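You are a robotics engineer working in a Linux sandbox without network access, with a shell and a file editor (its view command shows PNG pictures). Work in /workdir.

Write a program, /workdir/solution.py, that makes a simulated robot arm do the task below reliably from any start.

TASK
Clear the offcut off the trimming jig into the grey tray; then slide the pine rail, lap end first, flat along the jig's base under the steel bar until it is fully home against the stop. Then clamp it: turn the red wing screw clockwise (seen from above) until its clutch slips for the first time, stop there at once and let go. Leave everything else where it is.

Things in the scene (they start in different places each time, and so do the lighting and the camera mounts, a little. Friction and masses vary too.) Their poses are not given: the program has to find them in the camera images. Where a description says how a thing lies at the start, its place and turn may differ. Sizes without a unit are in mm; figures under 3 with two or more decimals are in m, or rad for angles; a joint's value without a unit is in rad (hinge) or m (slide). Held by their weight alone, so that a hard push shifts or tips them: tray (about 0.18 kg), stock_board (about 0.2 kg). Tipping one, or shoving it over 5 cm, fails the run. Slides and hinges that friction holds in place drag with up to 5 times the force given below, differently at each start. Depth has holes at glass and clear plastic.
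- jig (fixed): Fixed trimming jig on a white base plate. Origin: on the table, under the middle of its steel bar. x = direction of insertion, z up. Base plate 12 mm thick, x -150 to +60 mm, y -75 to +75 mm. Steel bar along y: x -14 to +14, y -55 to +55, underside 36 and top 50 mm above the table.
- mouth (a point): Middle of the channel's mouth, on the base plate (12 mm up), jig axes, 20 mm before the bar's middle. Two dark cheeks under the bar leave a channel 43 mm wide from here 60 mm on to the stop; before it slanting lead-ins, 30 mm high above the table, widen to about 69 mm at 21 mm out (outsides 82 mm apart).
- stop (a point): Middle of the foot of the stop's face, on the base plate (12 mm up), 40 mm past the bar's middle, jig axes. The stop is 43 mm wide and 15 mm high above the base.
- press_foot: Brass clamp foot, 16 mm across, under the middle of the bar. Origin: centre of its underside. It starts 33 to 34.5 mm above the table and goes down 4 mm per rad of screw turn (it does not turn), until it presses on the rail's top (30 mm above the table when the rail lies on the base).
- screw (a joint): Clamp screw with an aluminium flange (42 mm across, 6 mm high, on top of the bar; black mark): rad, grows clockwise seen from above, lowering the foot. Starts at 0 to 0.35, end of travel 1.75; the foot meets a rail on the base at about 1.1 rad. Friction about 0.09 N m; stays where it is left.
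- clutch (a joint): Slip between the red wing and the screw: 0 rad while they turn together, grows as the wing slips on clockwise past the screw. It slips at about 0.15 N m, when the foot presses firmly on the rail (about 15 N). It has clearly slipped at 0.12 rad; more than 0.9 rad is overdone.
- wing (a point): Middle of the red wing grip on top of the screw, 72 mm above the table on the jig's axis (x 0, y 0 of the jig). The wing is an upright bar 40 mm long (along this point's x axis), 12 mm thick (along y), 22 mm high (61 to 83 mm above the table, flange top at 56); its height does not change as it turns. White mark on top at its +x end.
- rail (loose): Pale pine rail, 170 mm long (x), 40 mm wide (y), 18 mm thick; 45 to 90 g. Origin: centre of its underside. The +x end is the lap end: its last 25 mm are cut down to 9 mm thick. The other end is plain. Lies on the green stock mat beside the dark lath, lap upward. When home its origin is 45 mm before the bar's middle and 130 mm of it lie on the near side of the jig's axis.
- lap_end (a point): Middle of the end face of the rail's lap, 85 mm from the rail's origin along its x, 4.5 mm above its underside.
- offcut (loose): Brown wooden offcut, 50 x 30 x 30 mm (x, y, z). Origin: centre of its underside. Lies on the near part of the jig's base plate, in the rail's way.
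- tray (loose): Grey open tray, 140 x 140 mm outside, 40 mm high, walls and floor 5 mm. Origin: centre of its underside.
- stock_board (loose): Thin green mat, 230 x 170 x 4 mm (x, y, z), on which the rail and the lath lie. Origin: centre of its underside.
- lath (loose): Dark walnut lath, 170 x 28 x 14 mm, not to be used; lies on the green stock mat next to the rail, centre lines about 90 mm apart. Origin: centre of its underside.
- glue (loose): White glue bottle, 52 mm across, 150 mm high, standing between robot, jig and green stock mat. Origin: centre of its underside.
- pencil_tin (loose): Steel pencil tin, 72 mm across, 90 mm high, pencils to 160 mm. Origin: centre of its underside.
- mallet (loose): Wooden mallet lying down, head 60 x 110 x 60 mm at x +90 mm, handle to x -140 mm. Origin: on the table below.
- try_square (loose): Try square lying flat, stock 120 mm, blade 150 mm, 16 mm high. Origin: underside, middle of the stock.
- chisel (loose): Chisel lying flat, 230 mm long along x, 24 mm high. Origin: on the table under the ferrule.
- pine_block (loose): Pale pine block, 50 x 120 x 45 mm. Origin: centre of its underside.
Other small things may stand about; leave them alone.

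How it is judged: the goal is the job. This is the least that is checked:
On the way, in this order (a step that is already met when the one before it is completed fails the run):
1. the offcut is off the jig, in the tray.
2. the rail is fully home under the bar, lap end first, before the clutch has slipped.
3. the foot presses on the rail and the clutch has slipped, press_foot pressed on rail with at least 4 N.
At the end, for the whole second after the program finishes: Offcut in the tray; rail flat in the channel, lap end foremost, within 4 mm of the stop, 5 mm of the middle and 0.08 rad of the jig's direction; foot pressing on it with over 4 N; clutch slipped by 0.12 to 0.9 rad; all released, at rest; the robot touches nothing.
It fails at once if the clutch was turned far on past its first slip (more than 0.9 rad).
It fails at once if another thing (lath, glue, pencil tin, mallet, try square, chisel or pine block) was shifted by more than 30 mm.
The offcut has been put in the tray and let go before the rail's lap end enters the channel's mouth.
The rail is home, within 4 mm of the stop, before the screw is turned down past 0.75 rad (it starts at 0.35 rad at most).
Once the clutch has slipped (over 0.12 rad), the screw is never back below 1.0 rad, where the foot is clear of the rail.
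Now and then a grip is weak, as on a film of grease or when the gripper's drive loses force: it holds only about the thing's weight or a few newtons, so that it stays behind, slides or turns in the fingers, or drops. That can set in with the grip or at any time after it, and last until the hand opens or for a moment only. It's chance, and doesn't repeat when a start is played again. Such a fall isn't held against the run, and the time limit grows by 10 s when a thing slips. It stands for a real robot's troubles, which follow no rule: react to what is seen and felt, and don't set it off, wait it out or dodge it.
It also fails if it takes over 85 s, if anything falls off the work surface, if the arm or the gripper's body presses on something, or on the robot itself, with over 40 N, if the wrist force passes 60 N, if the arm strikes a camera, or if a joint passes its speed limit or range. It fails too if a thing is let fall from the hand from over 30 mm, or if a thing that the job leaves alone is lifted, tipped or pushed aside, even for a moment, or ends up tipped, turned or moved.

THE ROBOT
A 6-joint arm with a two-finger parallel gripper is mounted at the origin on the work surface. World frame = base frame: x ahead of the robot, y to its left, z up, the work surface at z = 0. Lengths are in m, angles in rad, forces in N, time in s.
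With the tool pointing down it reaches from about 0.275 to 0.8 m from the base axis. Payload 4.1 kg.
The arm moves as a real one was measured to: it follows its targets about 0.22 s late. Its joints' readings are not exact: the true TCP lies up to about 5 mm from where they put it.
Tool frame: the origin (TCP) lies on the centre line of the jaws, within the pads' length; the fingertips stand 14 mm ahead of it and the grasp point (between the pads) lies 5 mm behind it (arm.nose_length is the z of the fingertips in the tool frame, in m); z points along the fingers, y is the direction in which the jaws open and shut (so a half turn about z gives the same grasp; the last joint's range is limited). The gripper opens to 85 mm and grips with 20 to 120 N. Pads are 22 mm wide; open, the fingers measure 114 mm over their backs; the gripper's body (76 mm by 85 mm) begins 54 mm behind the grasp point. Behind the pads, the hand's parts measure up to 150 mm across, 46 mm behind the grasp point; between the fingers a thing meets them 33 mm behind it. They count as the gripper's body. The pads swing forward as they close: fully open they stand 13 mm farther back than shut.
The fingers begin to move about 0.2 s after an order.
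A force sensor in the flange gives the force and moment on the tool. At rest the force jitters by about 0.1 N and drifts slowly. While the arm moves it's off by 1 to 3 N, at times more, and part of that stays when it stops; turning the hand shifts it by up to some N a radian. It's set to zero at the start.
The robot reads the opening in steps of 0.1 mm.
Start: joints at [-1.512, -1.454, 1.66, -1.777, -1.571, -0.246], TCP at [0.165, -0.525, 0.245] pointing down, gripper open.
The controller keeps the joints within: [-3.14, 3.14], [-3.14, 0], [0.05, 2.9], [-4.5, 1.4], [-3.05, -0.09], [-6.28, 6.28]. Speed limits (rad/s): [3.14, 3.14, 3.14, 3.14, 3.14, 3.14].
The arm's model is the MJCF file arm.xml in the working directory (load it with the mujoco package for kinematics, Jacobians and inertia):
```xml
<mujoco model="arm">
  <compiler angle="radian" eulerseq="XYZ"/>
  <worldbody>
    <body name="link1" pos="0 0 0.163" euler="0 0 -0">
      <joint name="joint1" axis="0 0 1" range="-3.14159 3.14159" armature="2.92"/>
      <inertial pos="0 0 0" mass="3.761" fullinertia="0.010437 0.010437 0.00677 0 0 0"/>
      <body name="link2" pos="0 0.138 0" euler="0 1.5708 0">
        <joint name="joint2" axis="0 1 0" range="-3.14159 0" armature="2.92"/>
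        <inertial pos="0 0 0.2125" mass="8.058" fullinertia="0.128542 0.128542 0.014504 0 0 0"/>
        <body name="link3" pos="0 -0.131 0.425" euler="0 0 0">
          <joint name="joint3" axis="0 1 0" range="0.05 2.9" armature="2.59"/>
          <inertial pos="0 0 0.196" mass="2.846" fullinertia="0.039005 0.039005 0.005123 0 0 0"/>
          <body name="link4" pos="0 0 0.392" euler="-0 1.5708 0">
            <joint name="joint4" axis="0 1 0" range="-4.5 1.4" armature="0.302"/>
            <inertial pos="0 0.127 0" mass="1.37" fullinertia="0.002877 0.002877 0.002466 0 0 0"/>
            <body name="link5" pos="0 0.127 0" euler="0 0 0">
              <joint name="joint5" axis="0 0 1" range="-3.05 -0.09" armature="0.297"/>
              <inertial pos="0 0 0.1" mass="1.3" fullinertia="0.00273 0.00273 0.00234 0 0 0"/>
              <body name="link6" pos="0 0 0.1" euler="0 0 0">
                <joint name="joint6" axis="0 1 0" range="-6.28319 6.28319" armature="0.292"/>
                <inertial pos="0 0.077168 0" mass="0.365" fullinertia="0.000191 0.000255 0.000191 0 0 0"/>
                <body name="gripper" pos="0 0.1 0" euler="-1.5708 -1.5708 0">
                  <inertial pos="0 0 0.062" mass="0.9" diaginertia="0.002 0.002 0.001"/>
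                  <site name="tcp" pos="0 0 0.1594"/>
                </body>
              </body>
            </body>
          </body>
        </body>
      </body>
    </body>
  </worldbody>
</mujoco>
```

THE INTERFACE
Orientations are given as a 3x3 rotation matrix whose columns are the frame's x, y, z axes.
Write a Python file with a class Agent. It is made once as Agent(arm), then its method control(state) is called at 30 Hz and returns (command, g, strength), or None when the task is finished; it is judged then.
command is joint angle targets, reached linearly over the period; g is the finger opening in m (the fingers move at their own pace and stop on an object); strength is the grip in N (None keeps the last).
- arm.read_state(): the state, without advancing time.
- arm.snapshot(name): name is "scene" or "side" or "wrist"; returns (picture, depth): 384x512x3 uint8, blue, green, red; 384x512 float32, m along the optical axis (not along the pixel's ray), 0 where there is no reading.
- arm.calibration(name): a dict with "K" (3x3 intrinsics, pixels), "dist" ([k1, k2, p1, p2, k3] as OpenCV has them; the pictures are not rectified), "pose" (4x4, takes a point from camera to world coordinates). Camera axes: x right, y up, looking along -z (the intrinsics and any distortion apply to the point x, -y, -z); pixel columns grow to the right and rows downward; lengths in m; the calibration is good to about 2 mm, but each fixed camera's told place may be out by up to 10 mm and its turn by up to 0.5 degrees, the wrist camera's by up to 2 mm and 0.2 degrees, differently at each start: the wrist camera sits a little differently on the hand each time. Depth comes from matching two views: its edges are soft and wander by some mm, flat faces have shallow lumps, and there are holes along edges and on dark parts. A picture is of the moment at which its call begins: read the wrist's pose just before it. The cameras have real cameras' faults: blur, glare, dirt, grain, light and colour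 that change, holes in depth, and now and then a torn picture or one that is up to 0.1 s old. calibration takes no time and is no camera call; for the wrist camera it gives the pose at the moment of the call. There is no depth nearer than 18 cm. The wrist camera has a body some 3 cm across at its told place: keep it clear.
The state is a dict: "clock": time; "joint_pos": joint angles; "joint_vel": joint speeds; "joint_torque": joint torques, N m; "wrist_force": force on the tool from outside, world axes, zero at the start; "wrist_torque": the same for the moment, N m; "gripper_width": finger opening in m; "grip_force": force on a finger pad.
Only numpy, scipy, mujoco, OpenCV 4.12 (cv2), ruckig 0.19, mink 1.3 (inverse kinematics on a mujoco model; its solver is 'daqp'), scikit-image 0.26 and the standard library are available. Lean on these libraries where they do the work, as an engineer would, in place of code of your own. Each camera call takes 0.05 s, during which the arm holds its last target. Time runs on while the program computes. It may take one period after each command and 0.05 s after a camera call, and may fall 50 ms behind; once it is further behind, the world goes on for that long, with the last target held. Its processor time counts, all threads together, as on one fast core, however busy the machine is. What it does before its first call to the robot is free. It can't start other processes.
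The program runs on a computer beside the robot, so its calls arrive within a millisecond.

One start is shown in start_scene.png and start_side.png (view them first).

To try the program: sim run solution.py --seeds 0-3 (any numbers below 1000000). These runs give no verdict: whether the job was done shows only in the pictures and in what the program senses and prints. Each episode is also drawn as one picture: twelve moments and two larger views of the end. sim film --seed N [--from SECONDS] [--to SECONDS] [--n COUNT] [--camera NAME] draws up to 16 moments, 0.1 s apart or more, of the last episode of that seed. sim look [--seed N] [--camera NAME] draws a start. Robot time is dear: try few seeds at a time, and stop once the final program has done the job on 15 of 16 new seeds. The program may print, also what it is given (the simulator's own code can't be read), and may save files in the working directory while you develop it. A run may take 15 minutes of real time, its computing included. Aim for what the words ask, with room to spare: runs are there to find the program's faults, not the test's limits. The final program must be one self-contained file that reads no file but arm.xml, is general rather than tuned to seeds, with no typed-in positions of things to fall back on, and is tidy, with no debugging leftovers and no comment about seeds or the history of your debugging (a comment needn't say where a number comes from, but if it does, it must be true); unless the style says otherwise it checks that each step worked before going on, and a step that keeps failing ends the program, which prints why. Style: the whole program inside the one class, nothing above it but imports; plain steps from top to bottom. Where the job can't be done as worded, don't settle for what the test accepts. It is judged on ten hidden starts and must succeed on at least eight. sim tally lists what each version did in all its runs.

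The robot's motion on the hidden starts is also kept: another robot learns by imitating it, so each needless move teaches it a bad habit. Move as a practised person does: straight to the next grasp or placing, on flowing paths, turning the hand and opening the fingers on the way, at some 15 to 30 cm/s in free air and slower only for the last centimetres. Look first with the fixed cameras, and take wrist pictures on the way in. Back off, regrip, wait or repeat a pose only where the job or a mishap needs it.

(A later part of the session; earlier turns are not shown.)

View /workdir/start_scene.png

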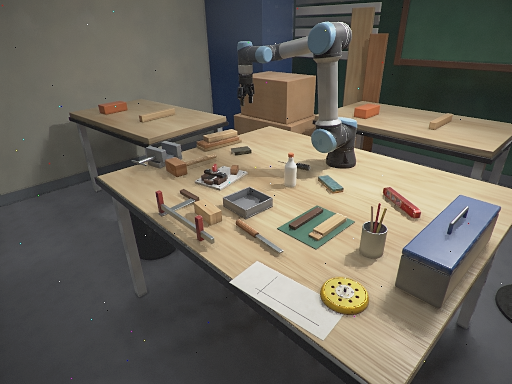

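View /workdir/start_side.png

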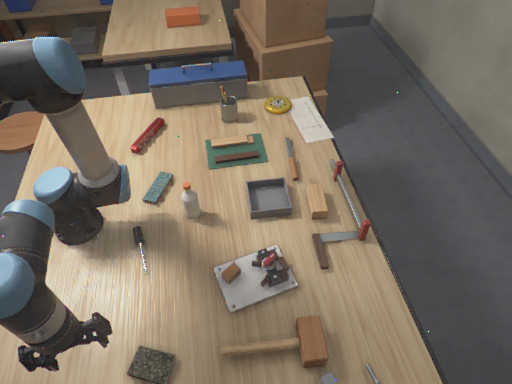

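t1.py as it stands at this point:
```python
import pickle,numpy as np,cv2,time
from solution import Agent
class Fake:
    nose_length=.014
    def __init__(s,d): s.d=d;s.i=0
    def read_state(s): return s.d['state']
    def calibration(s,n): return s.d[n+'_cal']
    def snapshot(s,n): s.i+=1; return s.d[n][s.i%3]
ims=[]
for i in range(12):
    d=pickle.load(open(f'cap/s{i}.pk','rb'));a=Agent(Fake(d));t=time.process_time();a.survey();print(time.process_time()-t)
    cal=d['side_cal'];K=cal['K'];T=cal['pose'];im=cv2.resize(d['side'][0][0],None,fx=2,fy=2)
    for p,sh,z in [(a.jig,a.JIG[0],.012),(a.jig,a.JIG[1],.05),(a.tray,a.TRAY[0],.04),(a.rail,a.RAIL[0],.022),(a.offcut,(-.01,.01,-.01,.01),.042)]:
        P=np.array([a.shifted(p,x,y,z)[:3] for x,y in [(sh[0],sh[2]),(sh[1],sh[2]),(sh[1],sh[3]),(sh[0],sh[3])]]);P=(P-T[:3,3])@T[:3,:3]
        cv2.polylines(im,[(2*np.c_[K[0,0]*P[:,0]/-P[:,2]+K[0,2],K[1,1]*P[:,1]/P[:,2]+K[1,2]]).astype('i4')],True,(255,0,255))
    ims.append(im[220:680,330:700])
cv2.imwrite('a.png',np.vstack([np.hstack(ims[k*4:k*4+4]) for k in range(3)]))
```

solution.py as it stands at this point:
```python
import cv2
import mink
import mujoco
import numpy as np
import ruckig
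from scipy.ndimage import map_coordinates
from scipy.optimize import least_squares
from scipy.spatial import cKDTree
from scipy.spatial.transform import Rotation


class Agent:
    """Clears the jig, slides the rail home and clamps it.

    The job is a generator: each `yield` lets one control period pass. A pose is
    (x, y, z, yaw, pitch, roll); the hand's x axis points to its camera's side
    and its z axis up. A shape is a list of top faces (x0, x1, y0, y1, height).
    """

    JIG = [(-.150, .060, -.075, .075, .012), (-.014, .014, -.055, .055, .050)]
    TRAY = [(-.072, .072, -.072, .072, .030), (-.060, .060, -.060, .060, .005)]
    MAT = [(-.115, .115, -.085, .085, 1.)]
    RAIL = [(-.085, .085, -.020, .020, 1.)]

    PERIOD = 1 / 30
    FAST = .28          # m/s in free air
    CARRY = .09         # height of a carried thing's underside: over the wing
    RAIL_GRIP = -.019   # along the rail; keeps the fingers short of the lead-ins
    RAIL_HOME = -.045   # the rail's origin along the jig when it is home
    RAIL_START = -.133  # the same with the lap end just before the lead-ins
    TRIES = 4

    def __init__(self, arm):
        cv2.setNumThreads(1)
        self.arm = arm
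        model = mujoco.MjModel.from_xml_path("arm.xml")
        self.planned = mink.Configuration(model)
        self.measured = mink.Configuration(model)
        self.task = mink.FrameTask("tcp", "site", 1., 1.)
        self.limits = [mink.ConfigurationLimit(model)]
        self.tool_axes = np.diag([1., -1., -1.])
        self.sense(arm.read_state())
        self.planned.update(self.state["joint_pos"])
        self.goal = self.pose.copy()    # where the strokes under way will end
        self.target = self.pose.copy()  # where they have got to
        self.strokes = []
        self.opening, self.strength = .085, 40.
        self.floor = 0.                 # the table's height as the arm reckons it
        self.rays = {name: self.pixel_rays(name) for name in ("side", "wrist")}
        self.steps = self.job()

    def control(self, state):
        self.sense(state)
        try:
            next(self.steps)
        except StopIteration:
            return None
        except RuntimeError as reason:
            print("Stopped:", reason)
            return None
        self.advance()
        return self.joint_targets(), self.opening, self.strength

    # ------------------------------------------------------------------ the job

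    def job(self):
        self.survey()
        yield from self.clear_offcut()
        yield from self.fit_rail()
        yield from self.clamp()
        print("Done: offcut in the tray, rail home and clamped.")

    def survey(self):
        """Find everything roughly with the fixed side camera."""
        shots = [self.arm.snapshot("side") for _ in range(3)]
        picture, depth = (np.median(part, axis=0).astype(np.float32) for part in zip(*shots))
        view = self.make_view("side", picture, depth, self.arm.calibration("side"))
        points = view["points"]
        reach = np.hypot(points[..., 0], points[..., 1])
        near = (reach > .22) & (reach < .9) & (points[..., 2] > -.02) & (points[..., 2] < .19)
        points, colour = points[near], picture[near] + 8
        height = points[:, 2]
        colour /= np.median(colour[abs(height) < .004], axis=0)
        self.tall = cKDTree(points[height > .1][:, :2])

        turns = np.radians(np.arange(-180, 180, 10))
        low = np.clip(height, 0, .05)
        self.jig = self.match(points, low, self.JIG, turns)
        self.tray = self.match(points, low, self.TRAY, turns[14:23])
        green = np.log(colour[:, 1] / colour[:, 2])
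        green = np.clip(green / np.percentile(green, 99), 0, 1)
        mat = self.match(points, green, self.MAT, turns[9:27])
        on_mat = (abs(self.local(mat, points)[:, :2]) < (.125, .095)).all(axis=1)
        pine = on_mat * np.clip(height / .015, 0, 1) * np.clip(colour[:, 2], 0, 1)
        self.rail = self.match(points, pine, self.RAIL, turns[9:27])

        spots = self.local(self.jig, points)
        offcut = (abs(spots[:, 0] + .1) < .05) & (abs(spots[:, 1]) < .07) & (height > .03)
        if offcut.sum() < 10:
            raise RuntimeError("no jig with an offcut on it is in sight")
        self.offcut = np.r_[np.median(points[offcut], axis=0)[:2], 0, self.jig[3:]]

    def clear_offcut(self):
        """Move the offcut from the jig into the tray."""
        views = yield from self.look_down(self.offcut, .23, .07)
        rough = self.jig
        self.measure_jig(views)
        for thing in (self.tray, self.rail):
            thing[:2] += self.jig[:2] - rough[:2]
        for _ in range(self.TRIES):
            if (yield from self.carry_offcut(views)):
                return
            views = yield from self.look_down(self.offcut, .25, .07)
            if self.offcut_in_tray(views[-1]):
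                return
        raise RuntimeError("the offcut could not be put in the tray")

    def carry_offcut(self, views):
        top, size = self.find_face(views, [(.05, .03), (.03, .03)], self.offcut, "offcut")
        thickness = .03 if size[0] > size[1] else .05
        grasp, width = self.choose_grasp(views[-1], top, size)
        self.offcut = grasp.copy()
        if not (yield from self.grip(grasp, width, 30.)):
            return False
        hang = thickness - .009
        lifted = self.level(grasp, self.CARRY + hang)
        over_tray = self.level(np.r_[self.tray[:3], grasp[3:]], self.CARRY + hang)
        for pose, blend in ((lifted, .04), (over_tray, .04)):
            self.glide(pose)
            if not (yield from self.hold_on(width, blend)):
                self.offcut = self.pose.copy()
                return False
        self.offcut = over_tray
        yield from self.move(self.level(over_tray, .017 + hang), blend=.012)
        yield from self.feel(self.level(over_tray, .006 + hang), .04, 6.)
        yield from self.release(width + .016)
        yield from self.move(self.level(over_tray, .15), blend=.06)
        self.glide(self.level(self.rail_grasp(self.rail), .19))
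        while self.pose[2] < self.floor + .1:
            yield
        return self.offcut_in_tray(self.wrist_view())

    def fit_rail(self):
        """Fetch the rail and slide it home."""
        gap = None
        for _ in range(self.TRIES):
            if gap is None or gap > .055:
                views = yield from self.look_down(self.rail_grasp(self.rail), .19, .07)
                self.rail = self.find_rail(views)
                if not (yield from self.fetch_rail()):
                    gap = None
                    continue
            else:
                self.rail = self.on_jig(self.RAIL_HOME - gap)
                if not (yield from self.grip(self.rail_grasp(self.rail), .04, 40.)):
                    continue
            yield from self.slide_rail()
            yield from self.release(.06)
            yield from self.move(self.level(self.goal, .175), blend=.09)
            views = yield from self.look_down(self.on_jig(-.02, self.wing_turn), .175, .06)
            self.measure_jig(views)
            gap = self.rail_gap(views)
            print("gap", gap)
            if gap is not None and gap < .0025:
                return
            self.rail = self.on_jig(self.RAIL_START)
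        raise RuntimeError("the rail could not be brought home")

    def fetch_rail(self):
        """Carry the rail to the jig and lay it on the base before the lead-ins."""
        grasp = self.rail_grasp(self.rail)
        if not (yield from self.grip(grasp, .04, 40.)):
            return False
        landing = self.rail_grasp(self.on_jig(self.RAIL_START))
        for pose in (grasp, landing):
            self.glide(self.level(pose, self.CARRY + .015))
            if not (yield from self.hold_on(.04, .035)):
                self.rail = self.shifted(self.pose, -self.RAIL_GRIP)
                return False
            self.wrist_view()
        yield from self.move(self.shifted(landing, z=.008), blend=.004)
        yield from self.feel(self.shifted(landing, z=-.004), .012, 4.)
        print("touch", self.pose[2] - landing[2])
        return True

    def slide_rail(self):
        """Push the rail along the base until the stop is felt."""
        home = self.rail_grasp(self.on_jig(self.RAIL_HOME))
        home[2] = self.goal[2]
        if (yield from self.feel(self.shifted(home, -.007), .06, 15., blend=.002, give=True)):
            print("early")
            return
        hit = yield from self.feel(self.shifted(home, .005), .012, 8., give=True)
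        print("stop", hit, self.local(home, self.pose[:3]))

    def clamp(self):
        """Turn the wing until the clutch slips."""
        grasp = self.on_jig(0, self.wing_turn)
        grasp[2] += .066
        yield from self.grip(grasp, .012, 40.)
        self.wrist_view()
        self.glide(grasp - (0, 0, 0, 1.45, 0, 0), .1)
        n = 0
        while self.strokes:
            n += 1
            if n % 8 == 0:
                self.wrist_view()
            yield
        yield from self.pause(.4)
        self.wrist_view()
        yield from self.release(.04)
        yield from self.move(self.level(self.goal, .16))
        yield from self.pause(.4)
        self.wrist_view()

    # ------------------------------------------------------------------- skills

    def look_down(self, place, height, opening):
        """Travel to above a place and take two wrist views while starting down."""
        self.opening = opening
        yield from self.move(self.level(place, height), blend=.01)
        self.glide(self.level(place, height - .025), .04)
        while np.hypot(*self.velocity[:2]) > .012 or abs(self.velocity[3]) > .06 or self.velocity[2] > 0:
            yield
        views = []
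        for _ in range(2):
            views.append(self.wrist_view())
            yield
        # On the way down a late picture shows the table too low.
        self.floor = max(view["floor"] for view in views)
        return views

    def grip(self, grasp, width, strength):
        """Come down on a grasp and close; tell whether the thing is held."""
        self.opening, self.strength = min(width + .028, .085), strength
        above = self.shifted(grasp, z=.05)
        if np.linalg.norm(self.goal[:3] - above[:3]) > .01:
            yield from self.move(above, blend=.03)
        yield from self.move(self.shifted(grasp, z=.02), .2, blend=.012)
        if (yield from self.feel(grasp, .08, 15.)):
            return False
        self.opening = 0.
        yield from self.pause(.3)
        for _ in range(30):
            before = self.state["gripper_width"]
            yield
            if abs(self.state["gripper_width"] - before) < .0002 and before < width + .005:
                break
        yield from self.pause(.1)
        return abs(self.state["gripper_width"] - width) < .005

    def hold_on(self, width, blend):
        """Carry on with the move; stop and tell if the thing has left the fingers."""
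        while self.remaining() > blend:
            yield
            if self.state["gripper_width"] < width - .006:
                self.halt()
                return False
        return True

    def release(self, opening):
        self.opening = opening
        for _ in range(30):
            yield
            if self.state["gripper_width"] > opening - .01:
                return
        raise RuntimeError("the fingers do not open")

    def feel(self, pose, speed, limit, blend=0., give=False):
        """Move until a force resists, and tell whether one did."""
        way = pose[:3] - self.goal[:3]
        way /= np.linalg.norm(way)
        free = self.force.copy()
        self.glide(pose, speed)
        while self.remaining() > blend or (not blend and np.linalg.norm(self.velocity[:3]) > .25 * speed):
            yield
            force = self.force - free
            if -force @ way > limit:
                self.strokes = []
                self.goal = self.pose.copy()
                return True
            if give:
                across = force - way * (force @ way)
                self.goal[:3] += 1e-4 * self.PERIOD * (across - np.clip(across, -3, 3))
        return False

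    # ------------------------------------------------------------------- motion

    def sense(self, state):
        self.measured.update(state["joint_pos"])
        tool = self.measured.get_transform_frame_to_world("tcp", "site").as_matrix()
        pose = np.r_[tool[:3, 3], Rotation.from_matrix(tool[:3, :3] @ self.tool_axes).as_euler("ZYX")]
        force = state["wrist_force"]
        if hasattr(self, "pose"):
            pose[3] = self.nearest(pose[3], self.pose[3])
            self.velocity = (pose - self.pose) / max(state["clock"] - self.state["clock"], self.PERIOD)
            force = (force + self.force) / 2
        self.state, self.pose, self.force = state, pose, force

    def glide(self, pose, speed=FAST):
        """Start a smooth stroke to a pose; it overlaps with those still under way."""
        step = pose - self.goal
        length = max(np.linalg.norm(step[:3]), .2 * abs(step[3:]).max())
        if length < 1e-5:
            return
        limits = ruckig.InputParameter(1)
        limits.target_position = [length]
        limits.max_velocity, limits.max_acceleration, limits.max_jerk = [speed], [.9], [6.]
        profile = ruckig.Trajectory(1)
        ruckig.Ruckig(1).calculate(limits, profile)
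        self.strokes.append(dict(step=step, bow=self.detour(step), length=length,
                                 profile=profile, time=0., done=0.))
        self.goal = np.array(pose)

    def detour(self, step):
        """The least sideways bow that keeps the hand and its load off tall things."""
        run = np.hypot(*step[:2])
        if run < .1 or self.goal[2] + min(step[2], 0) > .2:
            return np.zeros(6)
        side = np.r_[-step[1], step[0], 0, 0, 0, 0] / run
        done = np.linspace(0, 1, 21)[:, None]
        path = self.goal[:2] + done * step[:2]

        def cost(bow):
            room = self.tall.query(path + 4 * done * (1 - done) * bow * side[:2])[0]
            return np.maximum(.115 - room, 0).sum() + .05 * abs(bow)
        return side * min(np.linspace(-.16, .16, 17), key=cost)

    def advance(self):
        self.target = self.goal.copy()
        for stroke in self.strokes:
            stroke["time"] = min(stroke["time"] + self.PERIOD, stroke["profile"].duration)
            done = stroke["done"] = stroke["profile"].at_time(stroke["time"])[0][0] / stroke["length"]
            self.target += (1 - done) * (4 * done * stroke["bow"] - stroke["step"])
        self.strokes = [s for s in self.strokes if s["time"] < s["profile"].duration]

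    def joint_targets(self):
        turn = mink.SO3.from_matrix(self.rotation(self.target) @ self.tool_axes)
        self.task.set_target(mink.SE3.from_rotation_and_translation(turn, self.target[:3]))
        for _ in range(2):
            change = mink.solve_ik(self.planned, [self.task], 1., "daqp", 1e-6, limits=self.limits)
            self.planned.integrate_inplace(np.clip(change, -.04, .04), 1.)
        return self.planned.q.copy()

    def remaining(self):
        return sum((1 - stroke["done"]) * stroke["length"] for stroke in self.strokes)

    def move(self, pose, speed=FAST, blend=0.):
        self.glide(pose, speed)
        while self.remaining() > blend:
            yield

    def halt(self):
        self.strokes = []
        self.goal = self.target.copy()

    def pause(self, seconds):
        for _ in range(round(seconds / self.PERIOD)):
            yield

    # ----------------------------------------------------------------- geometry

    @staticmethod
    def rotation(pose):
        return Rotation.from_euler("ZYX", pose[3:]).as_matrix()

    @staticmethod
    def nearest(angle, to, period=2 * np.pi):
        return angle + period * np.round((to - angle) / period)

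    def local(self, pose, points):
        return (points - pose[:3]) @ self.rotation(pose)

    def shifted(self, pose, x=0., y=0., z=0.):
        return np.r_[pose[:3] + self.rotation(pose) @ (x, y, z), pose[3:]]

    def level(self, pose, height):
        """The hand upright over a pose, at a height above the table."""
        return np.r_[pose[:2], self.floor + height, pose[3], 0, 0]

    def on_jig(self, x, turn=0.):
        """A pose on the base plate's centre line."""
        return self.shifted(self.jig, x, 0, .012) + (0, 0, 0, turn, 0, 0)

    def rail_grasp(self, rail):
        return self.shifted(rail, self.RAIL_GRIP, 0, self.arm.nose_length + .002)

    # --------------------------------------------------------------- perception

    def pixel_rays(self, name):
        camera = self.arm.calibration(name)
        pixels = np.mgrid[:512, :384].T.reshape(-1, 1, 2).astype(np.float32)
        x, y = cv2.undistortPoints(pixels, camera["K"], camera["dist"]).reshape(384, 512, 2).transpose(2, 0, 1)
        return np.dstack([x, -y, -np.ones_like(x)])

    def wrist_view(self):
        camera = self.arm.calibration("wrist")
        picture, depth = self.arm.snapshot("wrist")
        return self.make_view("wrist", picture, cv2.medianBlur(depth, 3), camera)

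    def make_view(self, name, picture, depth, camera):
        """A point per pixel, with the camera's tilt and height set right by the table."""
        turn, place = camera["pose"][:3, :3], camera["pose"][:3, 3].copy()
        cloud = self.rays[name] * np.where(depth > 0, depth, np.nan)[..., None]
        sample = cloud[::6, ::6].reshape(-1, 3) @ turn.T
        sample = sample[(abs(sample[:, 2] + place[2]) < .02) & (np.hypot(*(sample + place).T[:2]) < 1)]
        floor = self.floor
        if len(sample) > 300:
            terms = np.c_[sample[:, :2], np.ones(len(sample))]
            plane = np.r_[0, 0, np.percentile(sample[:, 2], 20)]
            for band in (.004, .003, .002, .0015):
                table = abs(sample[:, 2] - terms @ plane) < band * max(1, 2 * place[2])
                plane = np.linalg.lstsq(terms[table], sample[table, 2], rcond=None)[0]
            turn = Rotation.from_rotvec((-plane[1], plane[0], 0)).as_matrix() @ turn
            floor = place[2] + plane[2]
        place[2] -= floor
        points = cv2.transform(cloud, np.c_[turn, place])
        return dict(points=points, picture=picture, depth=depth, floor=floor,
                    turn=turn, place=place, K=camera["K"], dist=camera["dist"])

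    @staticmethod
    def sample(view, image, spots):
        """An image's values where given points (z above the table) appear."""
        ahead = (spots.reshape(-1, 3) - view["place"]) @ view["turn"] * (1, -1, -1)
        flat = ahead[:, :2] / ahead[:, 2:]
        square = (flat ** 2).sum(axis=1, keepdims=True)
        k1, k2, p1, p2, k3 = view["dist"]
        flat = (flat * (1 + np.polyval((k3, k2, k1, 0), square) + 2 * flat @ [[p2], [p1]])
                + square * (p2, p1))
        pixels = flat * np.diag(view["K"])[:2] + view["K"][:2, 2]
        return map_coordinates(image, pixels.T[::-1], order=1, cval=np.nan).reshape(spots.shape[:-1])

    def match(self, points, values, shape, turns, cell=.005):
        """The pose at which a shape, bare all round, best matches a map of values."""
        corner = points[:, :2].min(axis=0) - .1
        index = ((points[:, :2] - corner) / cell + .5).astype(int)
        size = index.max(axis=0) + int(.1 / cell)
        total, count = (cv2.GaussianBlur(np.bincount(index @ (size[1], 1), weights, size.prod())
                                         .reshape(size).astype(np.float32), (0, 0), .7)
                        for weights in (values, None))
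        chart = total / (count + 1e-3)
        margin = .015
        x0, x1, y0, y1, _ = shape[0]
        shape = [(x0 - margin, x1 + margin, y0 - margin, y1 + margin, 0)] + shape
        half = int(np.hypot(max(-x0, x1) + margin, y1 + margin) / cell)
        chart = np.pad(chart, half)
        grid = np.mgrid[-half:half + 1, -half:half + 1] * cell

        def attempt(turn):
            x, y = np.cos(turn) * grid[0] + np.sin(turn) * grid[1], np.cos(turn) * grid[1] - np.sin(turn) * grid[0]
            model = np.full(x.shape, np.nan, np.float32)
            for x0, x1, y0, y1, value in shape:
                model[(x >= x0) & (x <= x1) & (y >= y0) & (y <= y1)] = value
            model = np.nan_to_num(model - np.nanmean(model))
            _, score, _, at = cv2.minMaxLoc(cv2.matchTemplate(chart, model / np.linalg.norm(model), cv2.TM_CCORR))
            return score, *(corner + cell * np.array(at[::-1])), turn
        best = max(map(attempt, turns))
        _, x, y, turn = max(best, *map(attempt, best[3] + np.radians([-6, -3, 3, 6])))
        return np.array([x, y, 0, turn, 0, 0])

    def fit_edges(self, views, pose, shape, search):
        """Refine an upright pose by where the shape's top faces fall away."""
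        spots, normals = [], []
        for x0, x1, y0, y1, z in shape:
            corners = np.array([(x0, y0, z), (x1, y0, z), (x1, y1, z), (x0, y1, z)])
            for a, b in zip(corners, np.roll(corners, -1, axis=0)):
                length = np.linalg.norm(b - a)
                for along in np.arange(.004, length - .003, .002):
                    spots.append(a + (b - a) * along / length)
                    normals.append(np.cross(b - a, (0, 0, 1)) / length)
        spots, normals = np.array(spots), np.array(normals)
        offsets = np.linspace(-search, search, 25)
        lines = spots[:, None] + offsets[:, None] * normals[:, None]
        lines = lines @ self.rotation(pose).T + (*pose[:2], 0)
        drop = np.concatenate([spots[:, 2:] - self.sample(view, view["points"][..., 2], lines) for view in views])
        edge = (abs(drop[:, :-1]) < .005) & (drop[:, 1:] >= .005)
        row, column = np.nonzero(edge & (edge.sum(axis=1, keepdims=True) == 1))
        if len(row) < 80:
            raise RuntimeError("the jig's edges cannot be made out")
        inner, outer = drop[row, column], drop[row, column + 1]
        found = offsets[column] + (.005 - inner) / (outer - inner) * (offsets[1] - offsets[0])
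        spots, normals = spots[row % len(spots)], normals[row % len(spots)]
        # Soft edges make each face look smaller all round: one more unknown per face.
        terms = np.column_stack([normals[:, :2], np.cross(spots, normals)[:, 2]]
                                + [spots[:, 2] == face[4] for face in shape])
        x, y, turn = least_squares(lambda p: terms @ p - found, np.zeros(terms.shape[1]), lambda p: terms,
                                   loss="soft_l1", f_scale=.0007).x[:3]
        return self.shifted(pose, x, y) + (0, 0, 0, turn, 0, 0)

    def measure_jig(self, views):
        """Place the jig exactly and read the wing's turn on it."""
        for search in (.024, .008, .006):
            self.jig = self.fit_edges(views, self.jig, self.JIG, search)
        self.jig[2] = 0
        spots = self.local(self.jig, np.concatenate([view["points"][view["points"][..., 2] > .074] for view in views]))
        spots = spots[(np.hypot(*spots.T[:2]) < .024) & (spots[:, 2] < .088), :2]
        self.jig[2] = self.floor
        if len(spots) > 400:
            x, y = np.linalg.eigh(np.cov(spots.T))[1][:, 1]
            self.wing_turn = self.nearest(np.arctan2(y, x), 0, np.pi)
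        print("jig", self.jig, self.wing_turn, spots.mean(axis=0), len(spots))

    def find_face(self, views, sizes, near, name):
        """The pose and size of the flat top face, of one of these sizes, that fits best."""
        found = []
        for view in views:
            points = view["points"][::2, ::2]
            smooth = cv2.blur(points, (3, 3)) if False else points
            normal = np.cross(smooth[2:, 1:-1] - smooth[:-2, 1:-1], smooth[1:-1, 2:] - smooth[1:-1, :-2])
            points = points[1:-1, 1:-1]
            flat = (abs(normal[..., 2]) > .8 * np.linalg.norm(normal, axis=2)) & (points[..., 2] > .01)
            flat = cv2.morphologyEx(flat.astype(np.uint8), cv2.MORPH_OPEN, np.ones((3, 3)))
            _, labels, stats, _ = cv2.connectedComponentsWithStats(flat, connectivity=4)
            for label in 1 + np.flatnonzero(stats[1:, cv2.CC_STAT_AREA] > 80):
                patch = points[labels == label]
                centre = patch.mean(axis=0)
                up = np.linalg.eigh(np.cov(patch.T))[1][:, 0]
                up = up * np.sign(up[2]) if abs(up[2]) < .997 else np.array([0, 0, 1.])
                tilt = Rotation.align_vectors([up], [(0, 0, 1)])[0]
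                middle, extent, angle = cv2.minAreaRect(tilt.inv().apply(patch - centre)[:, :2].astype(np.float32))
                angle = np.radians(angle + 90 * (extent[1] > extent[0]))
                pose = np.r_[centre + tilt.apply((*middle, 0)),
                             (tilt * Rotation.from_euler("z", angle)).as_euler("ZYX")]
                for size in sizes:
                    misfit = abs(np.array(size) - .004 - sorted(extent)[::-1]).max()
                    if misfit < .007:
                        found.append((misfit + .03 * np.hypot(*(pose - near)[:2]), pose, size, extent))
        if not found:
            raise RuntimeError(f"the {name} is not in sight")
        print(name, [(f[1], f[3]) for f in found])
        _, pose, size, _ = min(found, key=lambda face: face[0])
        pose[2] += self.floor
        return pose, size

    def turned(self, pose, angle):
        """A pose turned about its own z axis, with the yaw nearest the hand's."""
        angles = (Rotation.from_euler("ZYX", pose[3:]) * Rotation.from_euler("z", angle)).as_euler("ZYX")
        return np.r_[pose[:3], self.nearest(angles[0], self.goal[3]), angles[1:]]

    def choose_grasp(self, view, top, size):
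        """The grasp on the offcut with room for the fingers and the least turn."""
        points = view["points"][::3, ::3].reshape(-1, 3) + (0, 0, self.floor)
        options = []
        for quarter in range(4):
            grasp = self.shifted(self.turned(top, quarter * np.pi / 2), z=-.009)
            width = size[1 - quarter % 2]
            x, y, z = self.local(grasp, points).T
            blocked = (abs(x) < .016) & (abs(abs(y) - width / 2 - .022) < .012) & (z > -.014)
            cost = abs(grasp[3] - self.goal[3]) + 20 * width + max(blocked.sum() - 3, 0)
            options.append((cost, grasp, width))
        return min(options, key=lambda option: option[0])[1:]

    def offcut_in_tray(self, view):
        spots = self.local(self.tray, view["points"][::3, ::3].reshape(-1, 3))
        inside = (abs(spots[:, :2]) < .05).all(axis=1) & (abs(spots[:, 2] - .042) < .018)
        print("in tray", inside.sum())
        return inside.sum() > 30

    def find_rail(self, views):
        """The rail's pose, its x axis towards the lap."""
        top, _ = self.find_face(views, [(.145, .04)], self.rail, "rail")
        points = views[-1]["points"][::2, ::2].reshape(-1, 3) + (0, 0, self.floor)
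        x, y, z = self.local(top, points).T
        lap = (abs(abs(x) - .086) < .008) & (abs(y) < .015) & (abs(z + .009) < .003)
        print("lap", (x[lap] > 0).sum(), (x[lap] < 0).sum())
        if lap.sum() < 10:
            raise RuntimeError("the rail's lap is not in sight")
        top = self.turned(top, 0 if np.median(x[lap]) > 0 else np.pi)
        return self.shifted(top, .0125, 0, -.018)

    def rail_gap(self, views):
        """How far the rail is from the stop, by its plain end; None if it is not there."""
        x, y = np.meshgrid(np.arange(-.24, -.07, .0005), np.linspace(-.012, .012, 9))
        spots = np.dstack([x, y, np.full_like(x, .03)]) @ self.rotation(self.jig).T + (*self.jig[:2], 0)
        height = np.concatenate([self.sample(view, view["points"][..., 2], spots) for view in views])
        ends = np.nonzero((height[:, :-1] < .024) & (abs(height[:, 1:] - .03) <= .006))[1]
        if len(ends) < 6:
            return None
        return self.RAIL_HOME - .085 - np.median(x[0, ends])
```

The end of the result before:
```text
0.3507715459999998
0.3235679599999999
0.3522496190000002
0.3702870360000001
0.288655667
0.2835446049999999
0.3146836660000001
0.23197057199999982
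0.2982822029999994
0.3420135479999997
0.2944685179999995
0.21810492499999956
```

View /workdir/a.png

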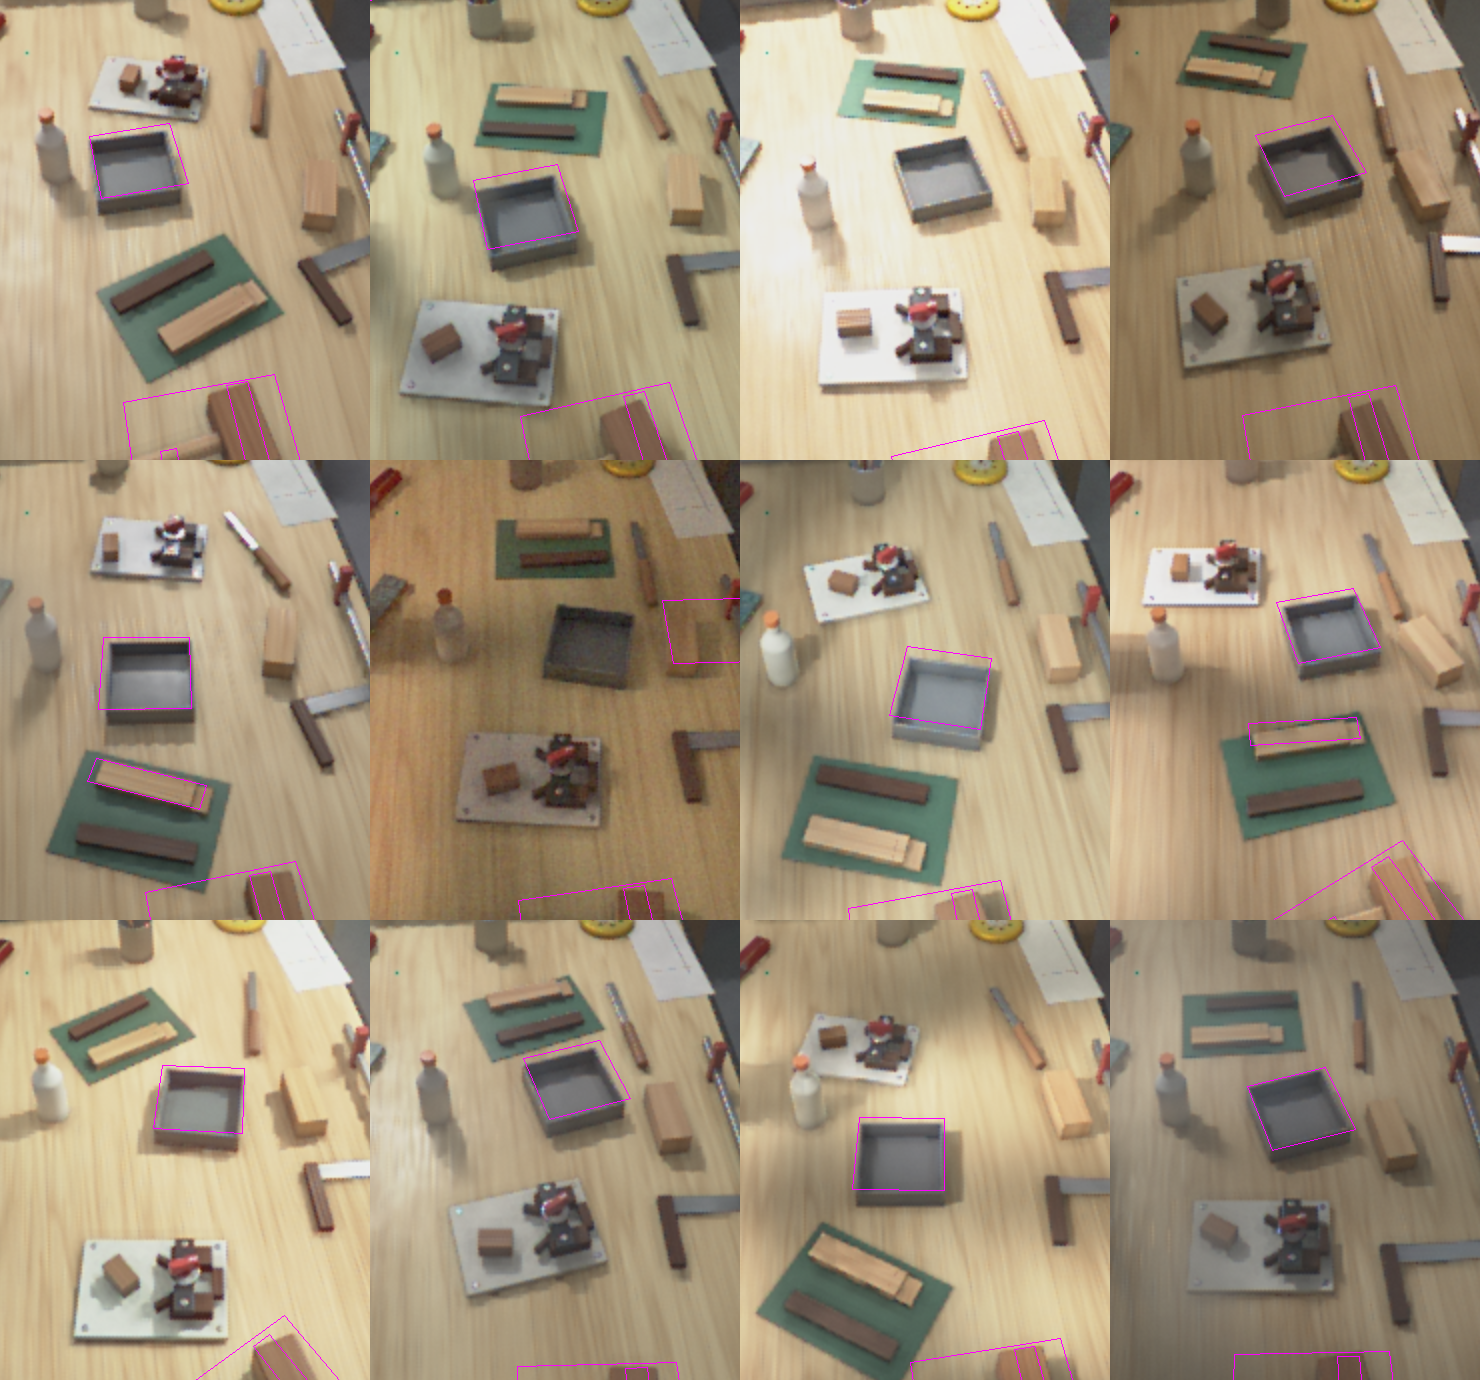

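```bash
cd /workdir; python - <<'E'
s=open('solution.py').read()
a=s.index("            model = np.nan_to_num(model - np.nanmean");b=s.index("        return np.array([x, y, 0, turn, 0, 0])")
s=s[:a]+'''            mask, model = np.isfinite(model).astype(np.float32), np.nan_to_num(model)
            error = (cv2.filter2D(chart ** 2, -1, mask, borderType=cv2.BORDER_CONSTANT)
                     - 2 * cv2.filter2D(chart, -1, model, borderType=cv2.BORDER_CONSTANT))
            least, _, at, _ = cv2.minMaxLoc(error)
            return (least + (model ** 2).sum()) / mask.sum(), *(corner + cell * np.array(at[::-1])), turn
        best = min(map(attempt, turns))
        _, x, y, turn = min(best, *map(attempt, best[3] + np.radians([-6, -3, 3, 6])))
        if hasattr(self,'dbg'): print(np.sqrt(_))
'''+s[b:]
s=s.replace("        chart = np.pad(chart, half)\n","")
s=s.replace("green = np.log(colour[:, 1] / colour[:, 2])\n","green = np.log(colour[:, 1] / colour[:, 2]) * (height < .015)\n")
s=s.replace("np.percentile(green, 99)","np.percentile(green, 98)")
s=s.replace("self.jig = self.match(points, low, self.JIG, turns)","self.jig = self.match(points, low, self.JIG[:1] + self.CHEEKS + self.JIG[1:], turns)")
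s=s.replace("    TRAY =","    CHEEKS = [(-.030, .045, -.045, .045, .028)]\n    TRAY =")
s=s.replace("(-.072, .072, -.072, .072, .030)","(-.072, .072, -.072, .072, .025)")
open('solution.py','w').write(s)
E
sed -i 's/t=time.process_time();a.survey/a.dbg=1;t=time.process_time();a.survey/' t1.py; python t1.py | xargs -n5
```

View /workdir/a.png

```text
0.0087466985 0.00862132 0.53458923 0.26180413 1.2387214960000001
0.0076911165 0.008908954 0.5388252 0.3596334 1.261270847
0.0077724643 0.009501188 0.35125113 0.48790523 1.312966081
0.008009165 0.009468895 0.56984705 0.34560648 1.3044292979999996
0.00780843 0.008238334 0.5331366 0.28472847 1.3219020639999997
0.007022018 0.009349589 0.56031257 0.42085436 1.5294624550000009
0.0087209325 0.008558062 0.5287406 0.28010836 1.3851844100000008
0.00841517 0.009340672 0.52162915 0.28025705 1.3802860470000002
0.0076758503 0.009000012 0.57882905 0.33884245 1.543311138
0.0072358474 0.009546558 0.5501705 0.39283898 1.393519091
0.009619193 0.009388418 0.52123743 0.27122408
Traceback (most recent call last):
  File "/workdir/t1.py", line 11, in <module>
    d=pickle.load(open(f'cap/s{i}.pk','rb'));a=Agent(Fake(d));a.dbg=1;t=time.process_time();a.survey();print(time.process_time()-t)
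                                                                                            ~~~~~~~~^^
  File "/workdir/solution.py", line 101, in survey
    raise RuntimeError("no jig with an offcut on it is in sight")
RuntimeError: no jig with an offcut on it is in sight
```

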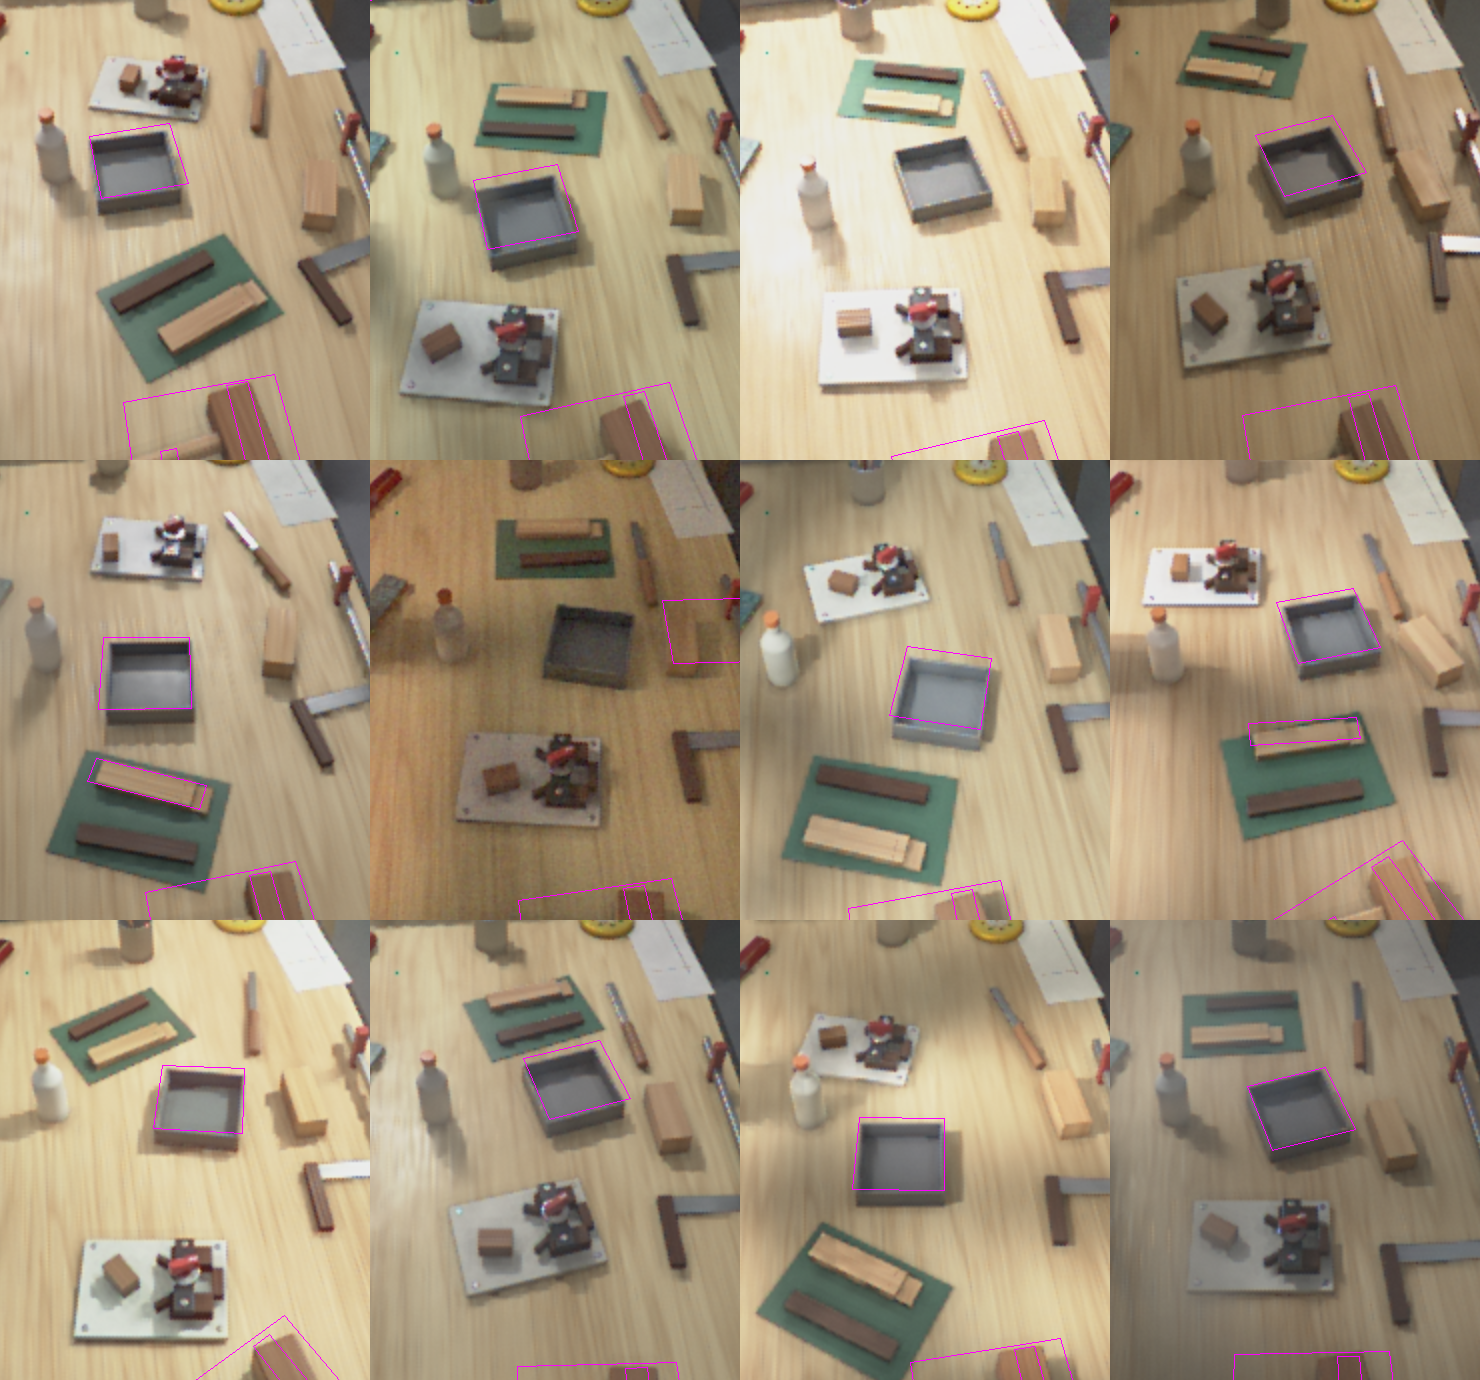

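```bash
cd /workdir; python - <<'E'
s=open('solution.py').read()
a=s.index("    def match(self");b=s.index("    def fit_edges")
s=s[:a]+'''    def match(self, points, values, shape, turns):
        """The pose at which a shape best matches values spread over the table."""
        rough = self.correlate(points, values, shape, turns, .008)
        near = np.hypot(*(points - rough[:3]).T[:2]) < .22
        turns = rough[3] + np.radians(np.arange(-9, 10, 3))
        return self.correlate(points[near], values[near], shape, turns, .004)

    @staticmethod
    def correlate(points, values, shape, turns, cell):
        """Normalised correlation of a shape, bare all round, with a chart of the values."""
        corner = points[:, :2].min(axis=0)
        index = ((points[:, :2] - corner) / cell + .5).astype(int)
        size = index.max(axis=0) + 1
        total, count = (cv2.GaussianBlur(np.bincount(index @ (size[1], 1), weights, size.prod())
                                         .reshape(size).astype(np.float32), (0, 0), .003 / cell)
                        for weights in (values, None))
        chart = total / (count + 1e-3)
        outline = np.array(shape[0][:4]) + .016 * np.array([-1, 1, -1, 1])
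        half = int(np.hypot(abs(outline[:2]).max(), outline[3]) / cell)
        u, v = np.mgrid[-half:half + 1, -half:half + 1] * cell

        def attempt(turn):
            x, y = np.cos(turn) * u + np.sin(turn) * v, np.cos(turn) * v - np.sin(turn) * u
            model = np.full(x.shape, np.nan, np.float32)
            for x0, x1, y0, y1, value in [(*outline, 0)] + shape:
                model[(x >= x0) & (x <= x1) & (y >= y0) & (y <= y1)] = value
            mask = np.isfinite(model) / np.isfinite(model).sum()
            spread = np.nanstd(model)
            model = np.nan_to_num(model - np.nanmean(model)) * mask / spread
            product, mean, square = (cv2.filter2D(image, -1, kernel, borderType=cv2.BORDER_CONSTANT)
                                     for image, kernel in ((chart, model), (chart, mask), (chart ** 2, mask)))
            _, score, _, at = cv2.minMaxLoc(product / np.sqrt(square - mean ** 2 + .25 * spread ** 2))
            return score, *(corner + cell * np.array(at[::-1])), turn
        _, x, y, turn = max(map(attempt, turns))
        return np.array([x, y, 0, turn, 0, 0])

'''+s[b:]
s=s.replace("CHEEKS = [(-.030, .045, -.045, .045, .028)]","ON_BASE = [(-.030, .045, -.045, .045, .028), (-.12, -.08, -.025, .025, .03)]  # cheeks, offcut").replace("self.CHEEKS","self.ON_BASE")
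s=s.replace("(reach < .9) &","(reach < .85) & (points[..., 0] > 0) &")
s=s.replace("green = np.log(colour[:, 1] / colour[:, 2]) * (height < .015)","green = np.log(colour[:, 1] ** 3 / colour[:, 2] ** 2 / colour[:, 0]) * (height < .02)")
s=s.replace("MAT = [(-.115, .115, -.085, .085, 1.)]","MAT = [(-.115, .115, -.085, .085, 1.), (-.085, .085, -.065, .065, .5)]")
open('solution.py','w').write(s)
t=open('t1.py').read()
t=t.replace("ims=[]","""ims=[]
import sys
if len(sys.argv)>1:
  src=open('solution.py').read().replace("        _, x, y, turn = max(map(attempt, turns))","        _, x, y, turn = max(map(attempt, turns))\\n        if cell>.005:\\n            I,J=np.mgrid[:size[0],:size[1]];chart[np.hypot(I*cell+corner[0]-x,J*cell+corner[1]-y)<.11]=0;print('%.2f/%.2f'%(_,max(map(attempt, turns))[0]),end=' ')")
  exec(src)""")
open('t1.py','w').write(t)
E
python t1.py 1; python t1.py | tail -2
```

View /workdir/a.png

```text
0.76/0.71 0.44/0.35 0.46/0.20 0.69/0.29 1.063176681
0.80/0.70 0.45/0.32 0.40/0.23 0.61/0.31 1.0113655830000003
0.80/0.70 0.45/0.37 0.33/0.28 0.65/0.42 1.150332676
0.80/0.70 0.52/0.29 0.41/0.19 0.64/0.32 1.18281394
0.73/0.69 0.47/0.30 0.53/0.25 0.68/0.22 1.198652827
0.79/0.70 0.43/0.33 0.32/0.24 0.58/0.18 1.1746605790000002
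0.77/0.70 0.46/0.34 0.53/0.24 0.75/0.23 1.1116689700000002
0.75/0.70 0.52/0.30 0.43/0.22 0.63/0.24 1.1220168729999997
0.79/0.70 0.45/0.32 0.42/0.22 0.64/0.36 1.0016505040000006
0.81/0.68 0.52/0.29 0.36/0.24 0.58/0.28 1.2303735029999991
0.74/0.68 0.42/0.32 0.54/0.22 0.68/0.20 1.1181939350000007
0.79/0.69 0.54/0.28 0.47/0.21 0.67/0.34 0.9288213069999998
0.7629886579999994
0.5899945869999996
```

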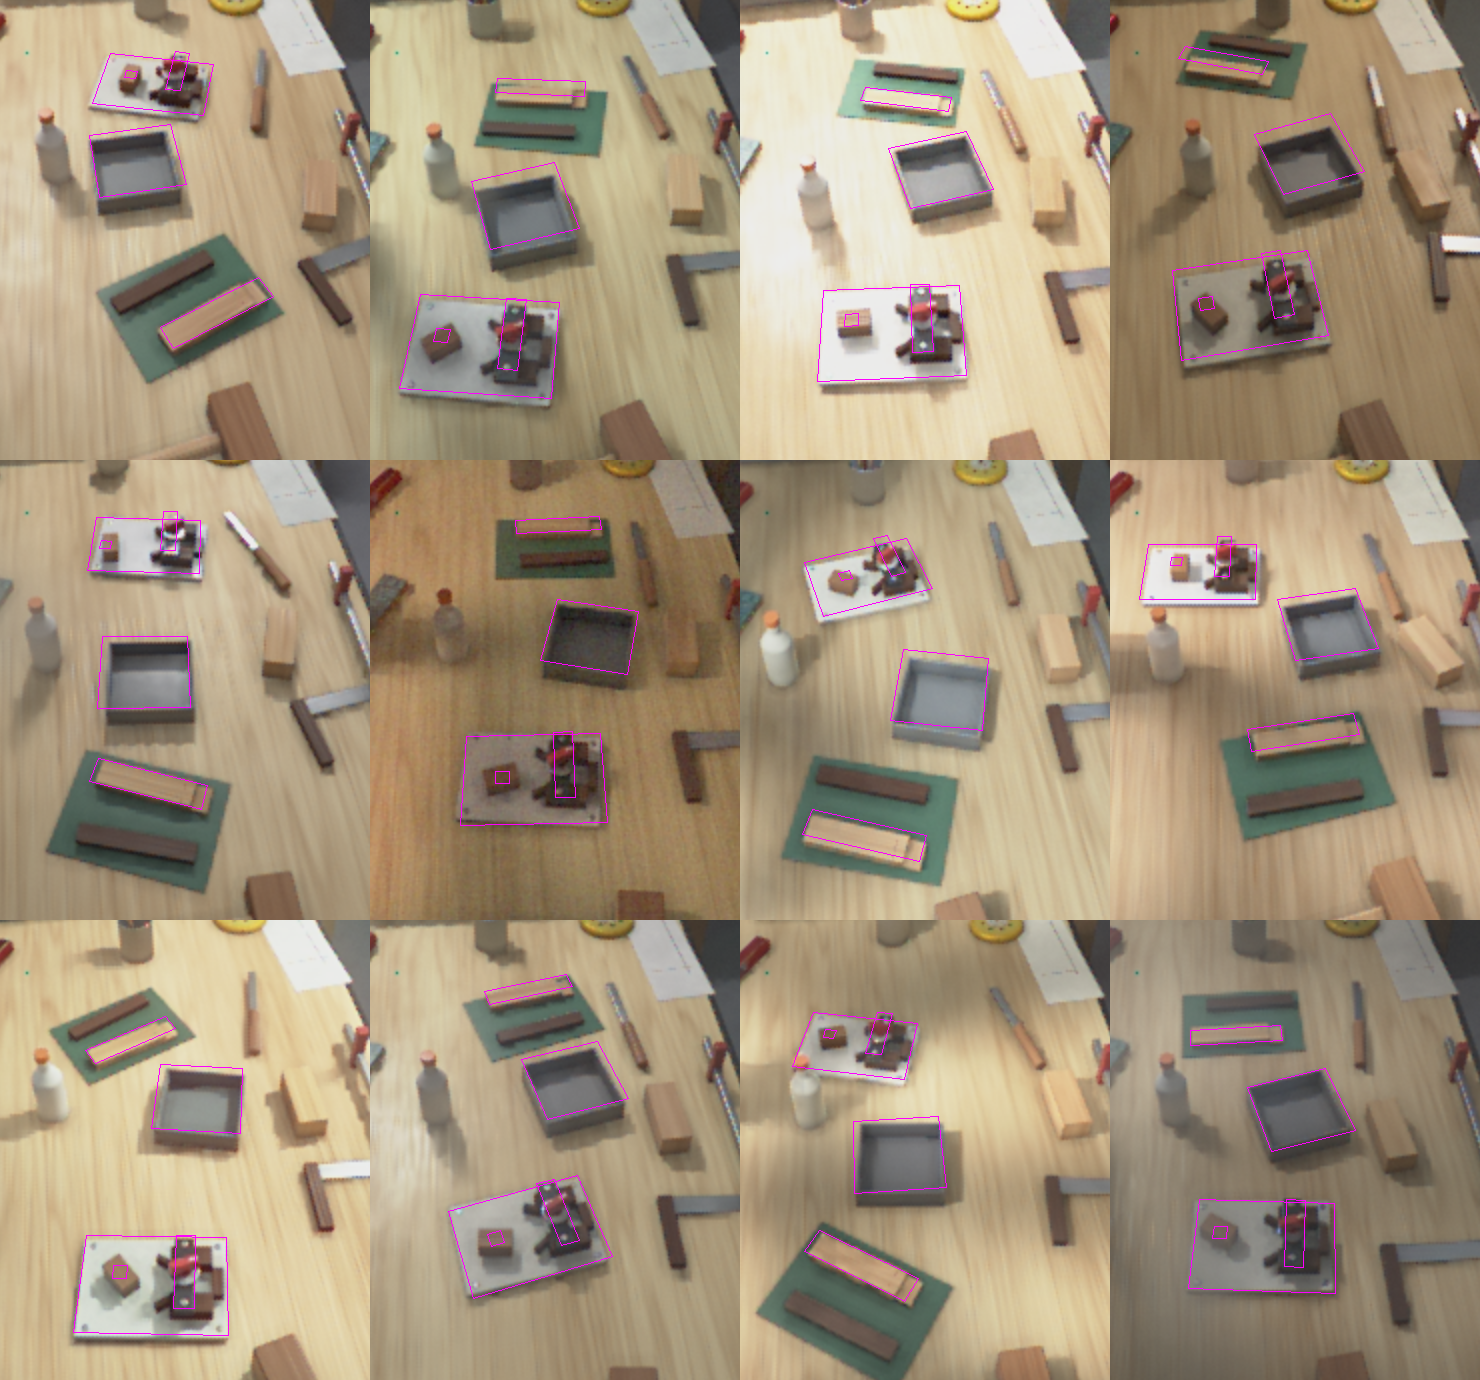

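```bash
cd /workdir; python - <<'E'
s=open('solution.py').read()
a=s.index("        low = np.clip(height");b=s.index("        mat = self.match")
s=s[:a]+'''        blue, green, red = np.log(colour).T
        wing = cKDTree(points[(red - green > .2) & (abs(height - .078) < .012)][:, :2])
        by_wing = wing.query(points[:, :2], distance_upper_bound=.19)[0] < .19
        self.jig = self.match(points, np.sqrt(np.clip(height, 0, .05) * .05), self.ROUGH_JIG, turns)
        grey = np.clip(blue - red, 0, .1) / .1 * (height < .05)
        self.tray = self.match(points, grey * np.clip(height, 0, .03), self.TRAY, turns[14:23])
        green = np.clip(np.minimum(green - red, -red / 3), 0, None) * (height < .02)
        green = np.clip(green / np.percentile(green, 98), 0, 1)
'''+s[b:]
s=s.replace('''        wing = cKDTree(points[(red - green > .2) & (abs(height - .078) < .012)][:, :2])
        by_wing = wing.query(points[:, :2], distance_upper_bound=.19)[0] < .19
        self.jig = self.match(points, np.sqrt(np.clip(height, 0, .05) * .05), self.ROUGH_JIG, turns)
''','''        self.jig = self.match(points, np.interp(height, (.003, .012, .05), (0, .5, 1)), self.ROUGH_JIG, turns)
''')
a=s.index("    ON_BASE");b=s.index("    TRAY =")
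s=s[:a]+'''    ROUGH_JIG = [(-.150, .060, -.075, .075, .5), (-.030, .045, -.045, .045, .7),
                 (-.014, .014, -.055, .055, 1.), (-.120, -.080, -.025, .025, .75)]
'''+s[b:]
open('solution.py','w').write(s)
E
python t1.py 1
```

```text
0.73/0.64 0.47/0.24 0.49/0.23 0.69/0.29 1.0158227720000002
0.80/0.64 0.50/0.23 0.43/0.24 0.61/0.35 0.9257553679999999
0.78/0.66 0.41/0.26 0.44/0.21 0.65/0.43 1.072133675
0.79/0.61 0.53/0.28 0.48/0.26 0.64/0.33 0.8449074670000005
0.73/0.62 0.44/0.27 0.53/0.25 0.68/0.22 1.0102575379999994
0.77/0.63 0.46/0.24 0.43/0.24 0.58/0.18 0.8963523569999996
0.76/0.59 0.51/0.24 0.54/0.24 0.75/0.23 1.1049040690000007
0.71/0.63 0.57/0.27 0.44/0.21 0.63/0.24 1.1103937249999998
0.80/0.62 0.48/0.30 0.51/0.24 0.64/0.36 1.0622117539999998
0.80/0.63 0.58/0.24 0.42/0.22 0.58/0.28 1.0755774860000002
0.71/0.62 0.48/0.23 0.54/0.22 0.68/0.20 1.0667670529999995
0.78/0.60 0.59/0.28 0.56/0.29 0.67/0.34 1.0470066930000002
```

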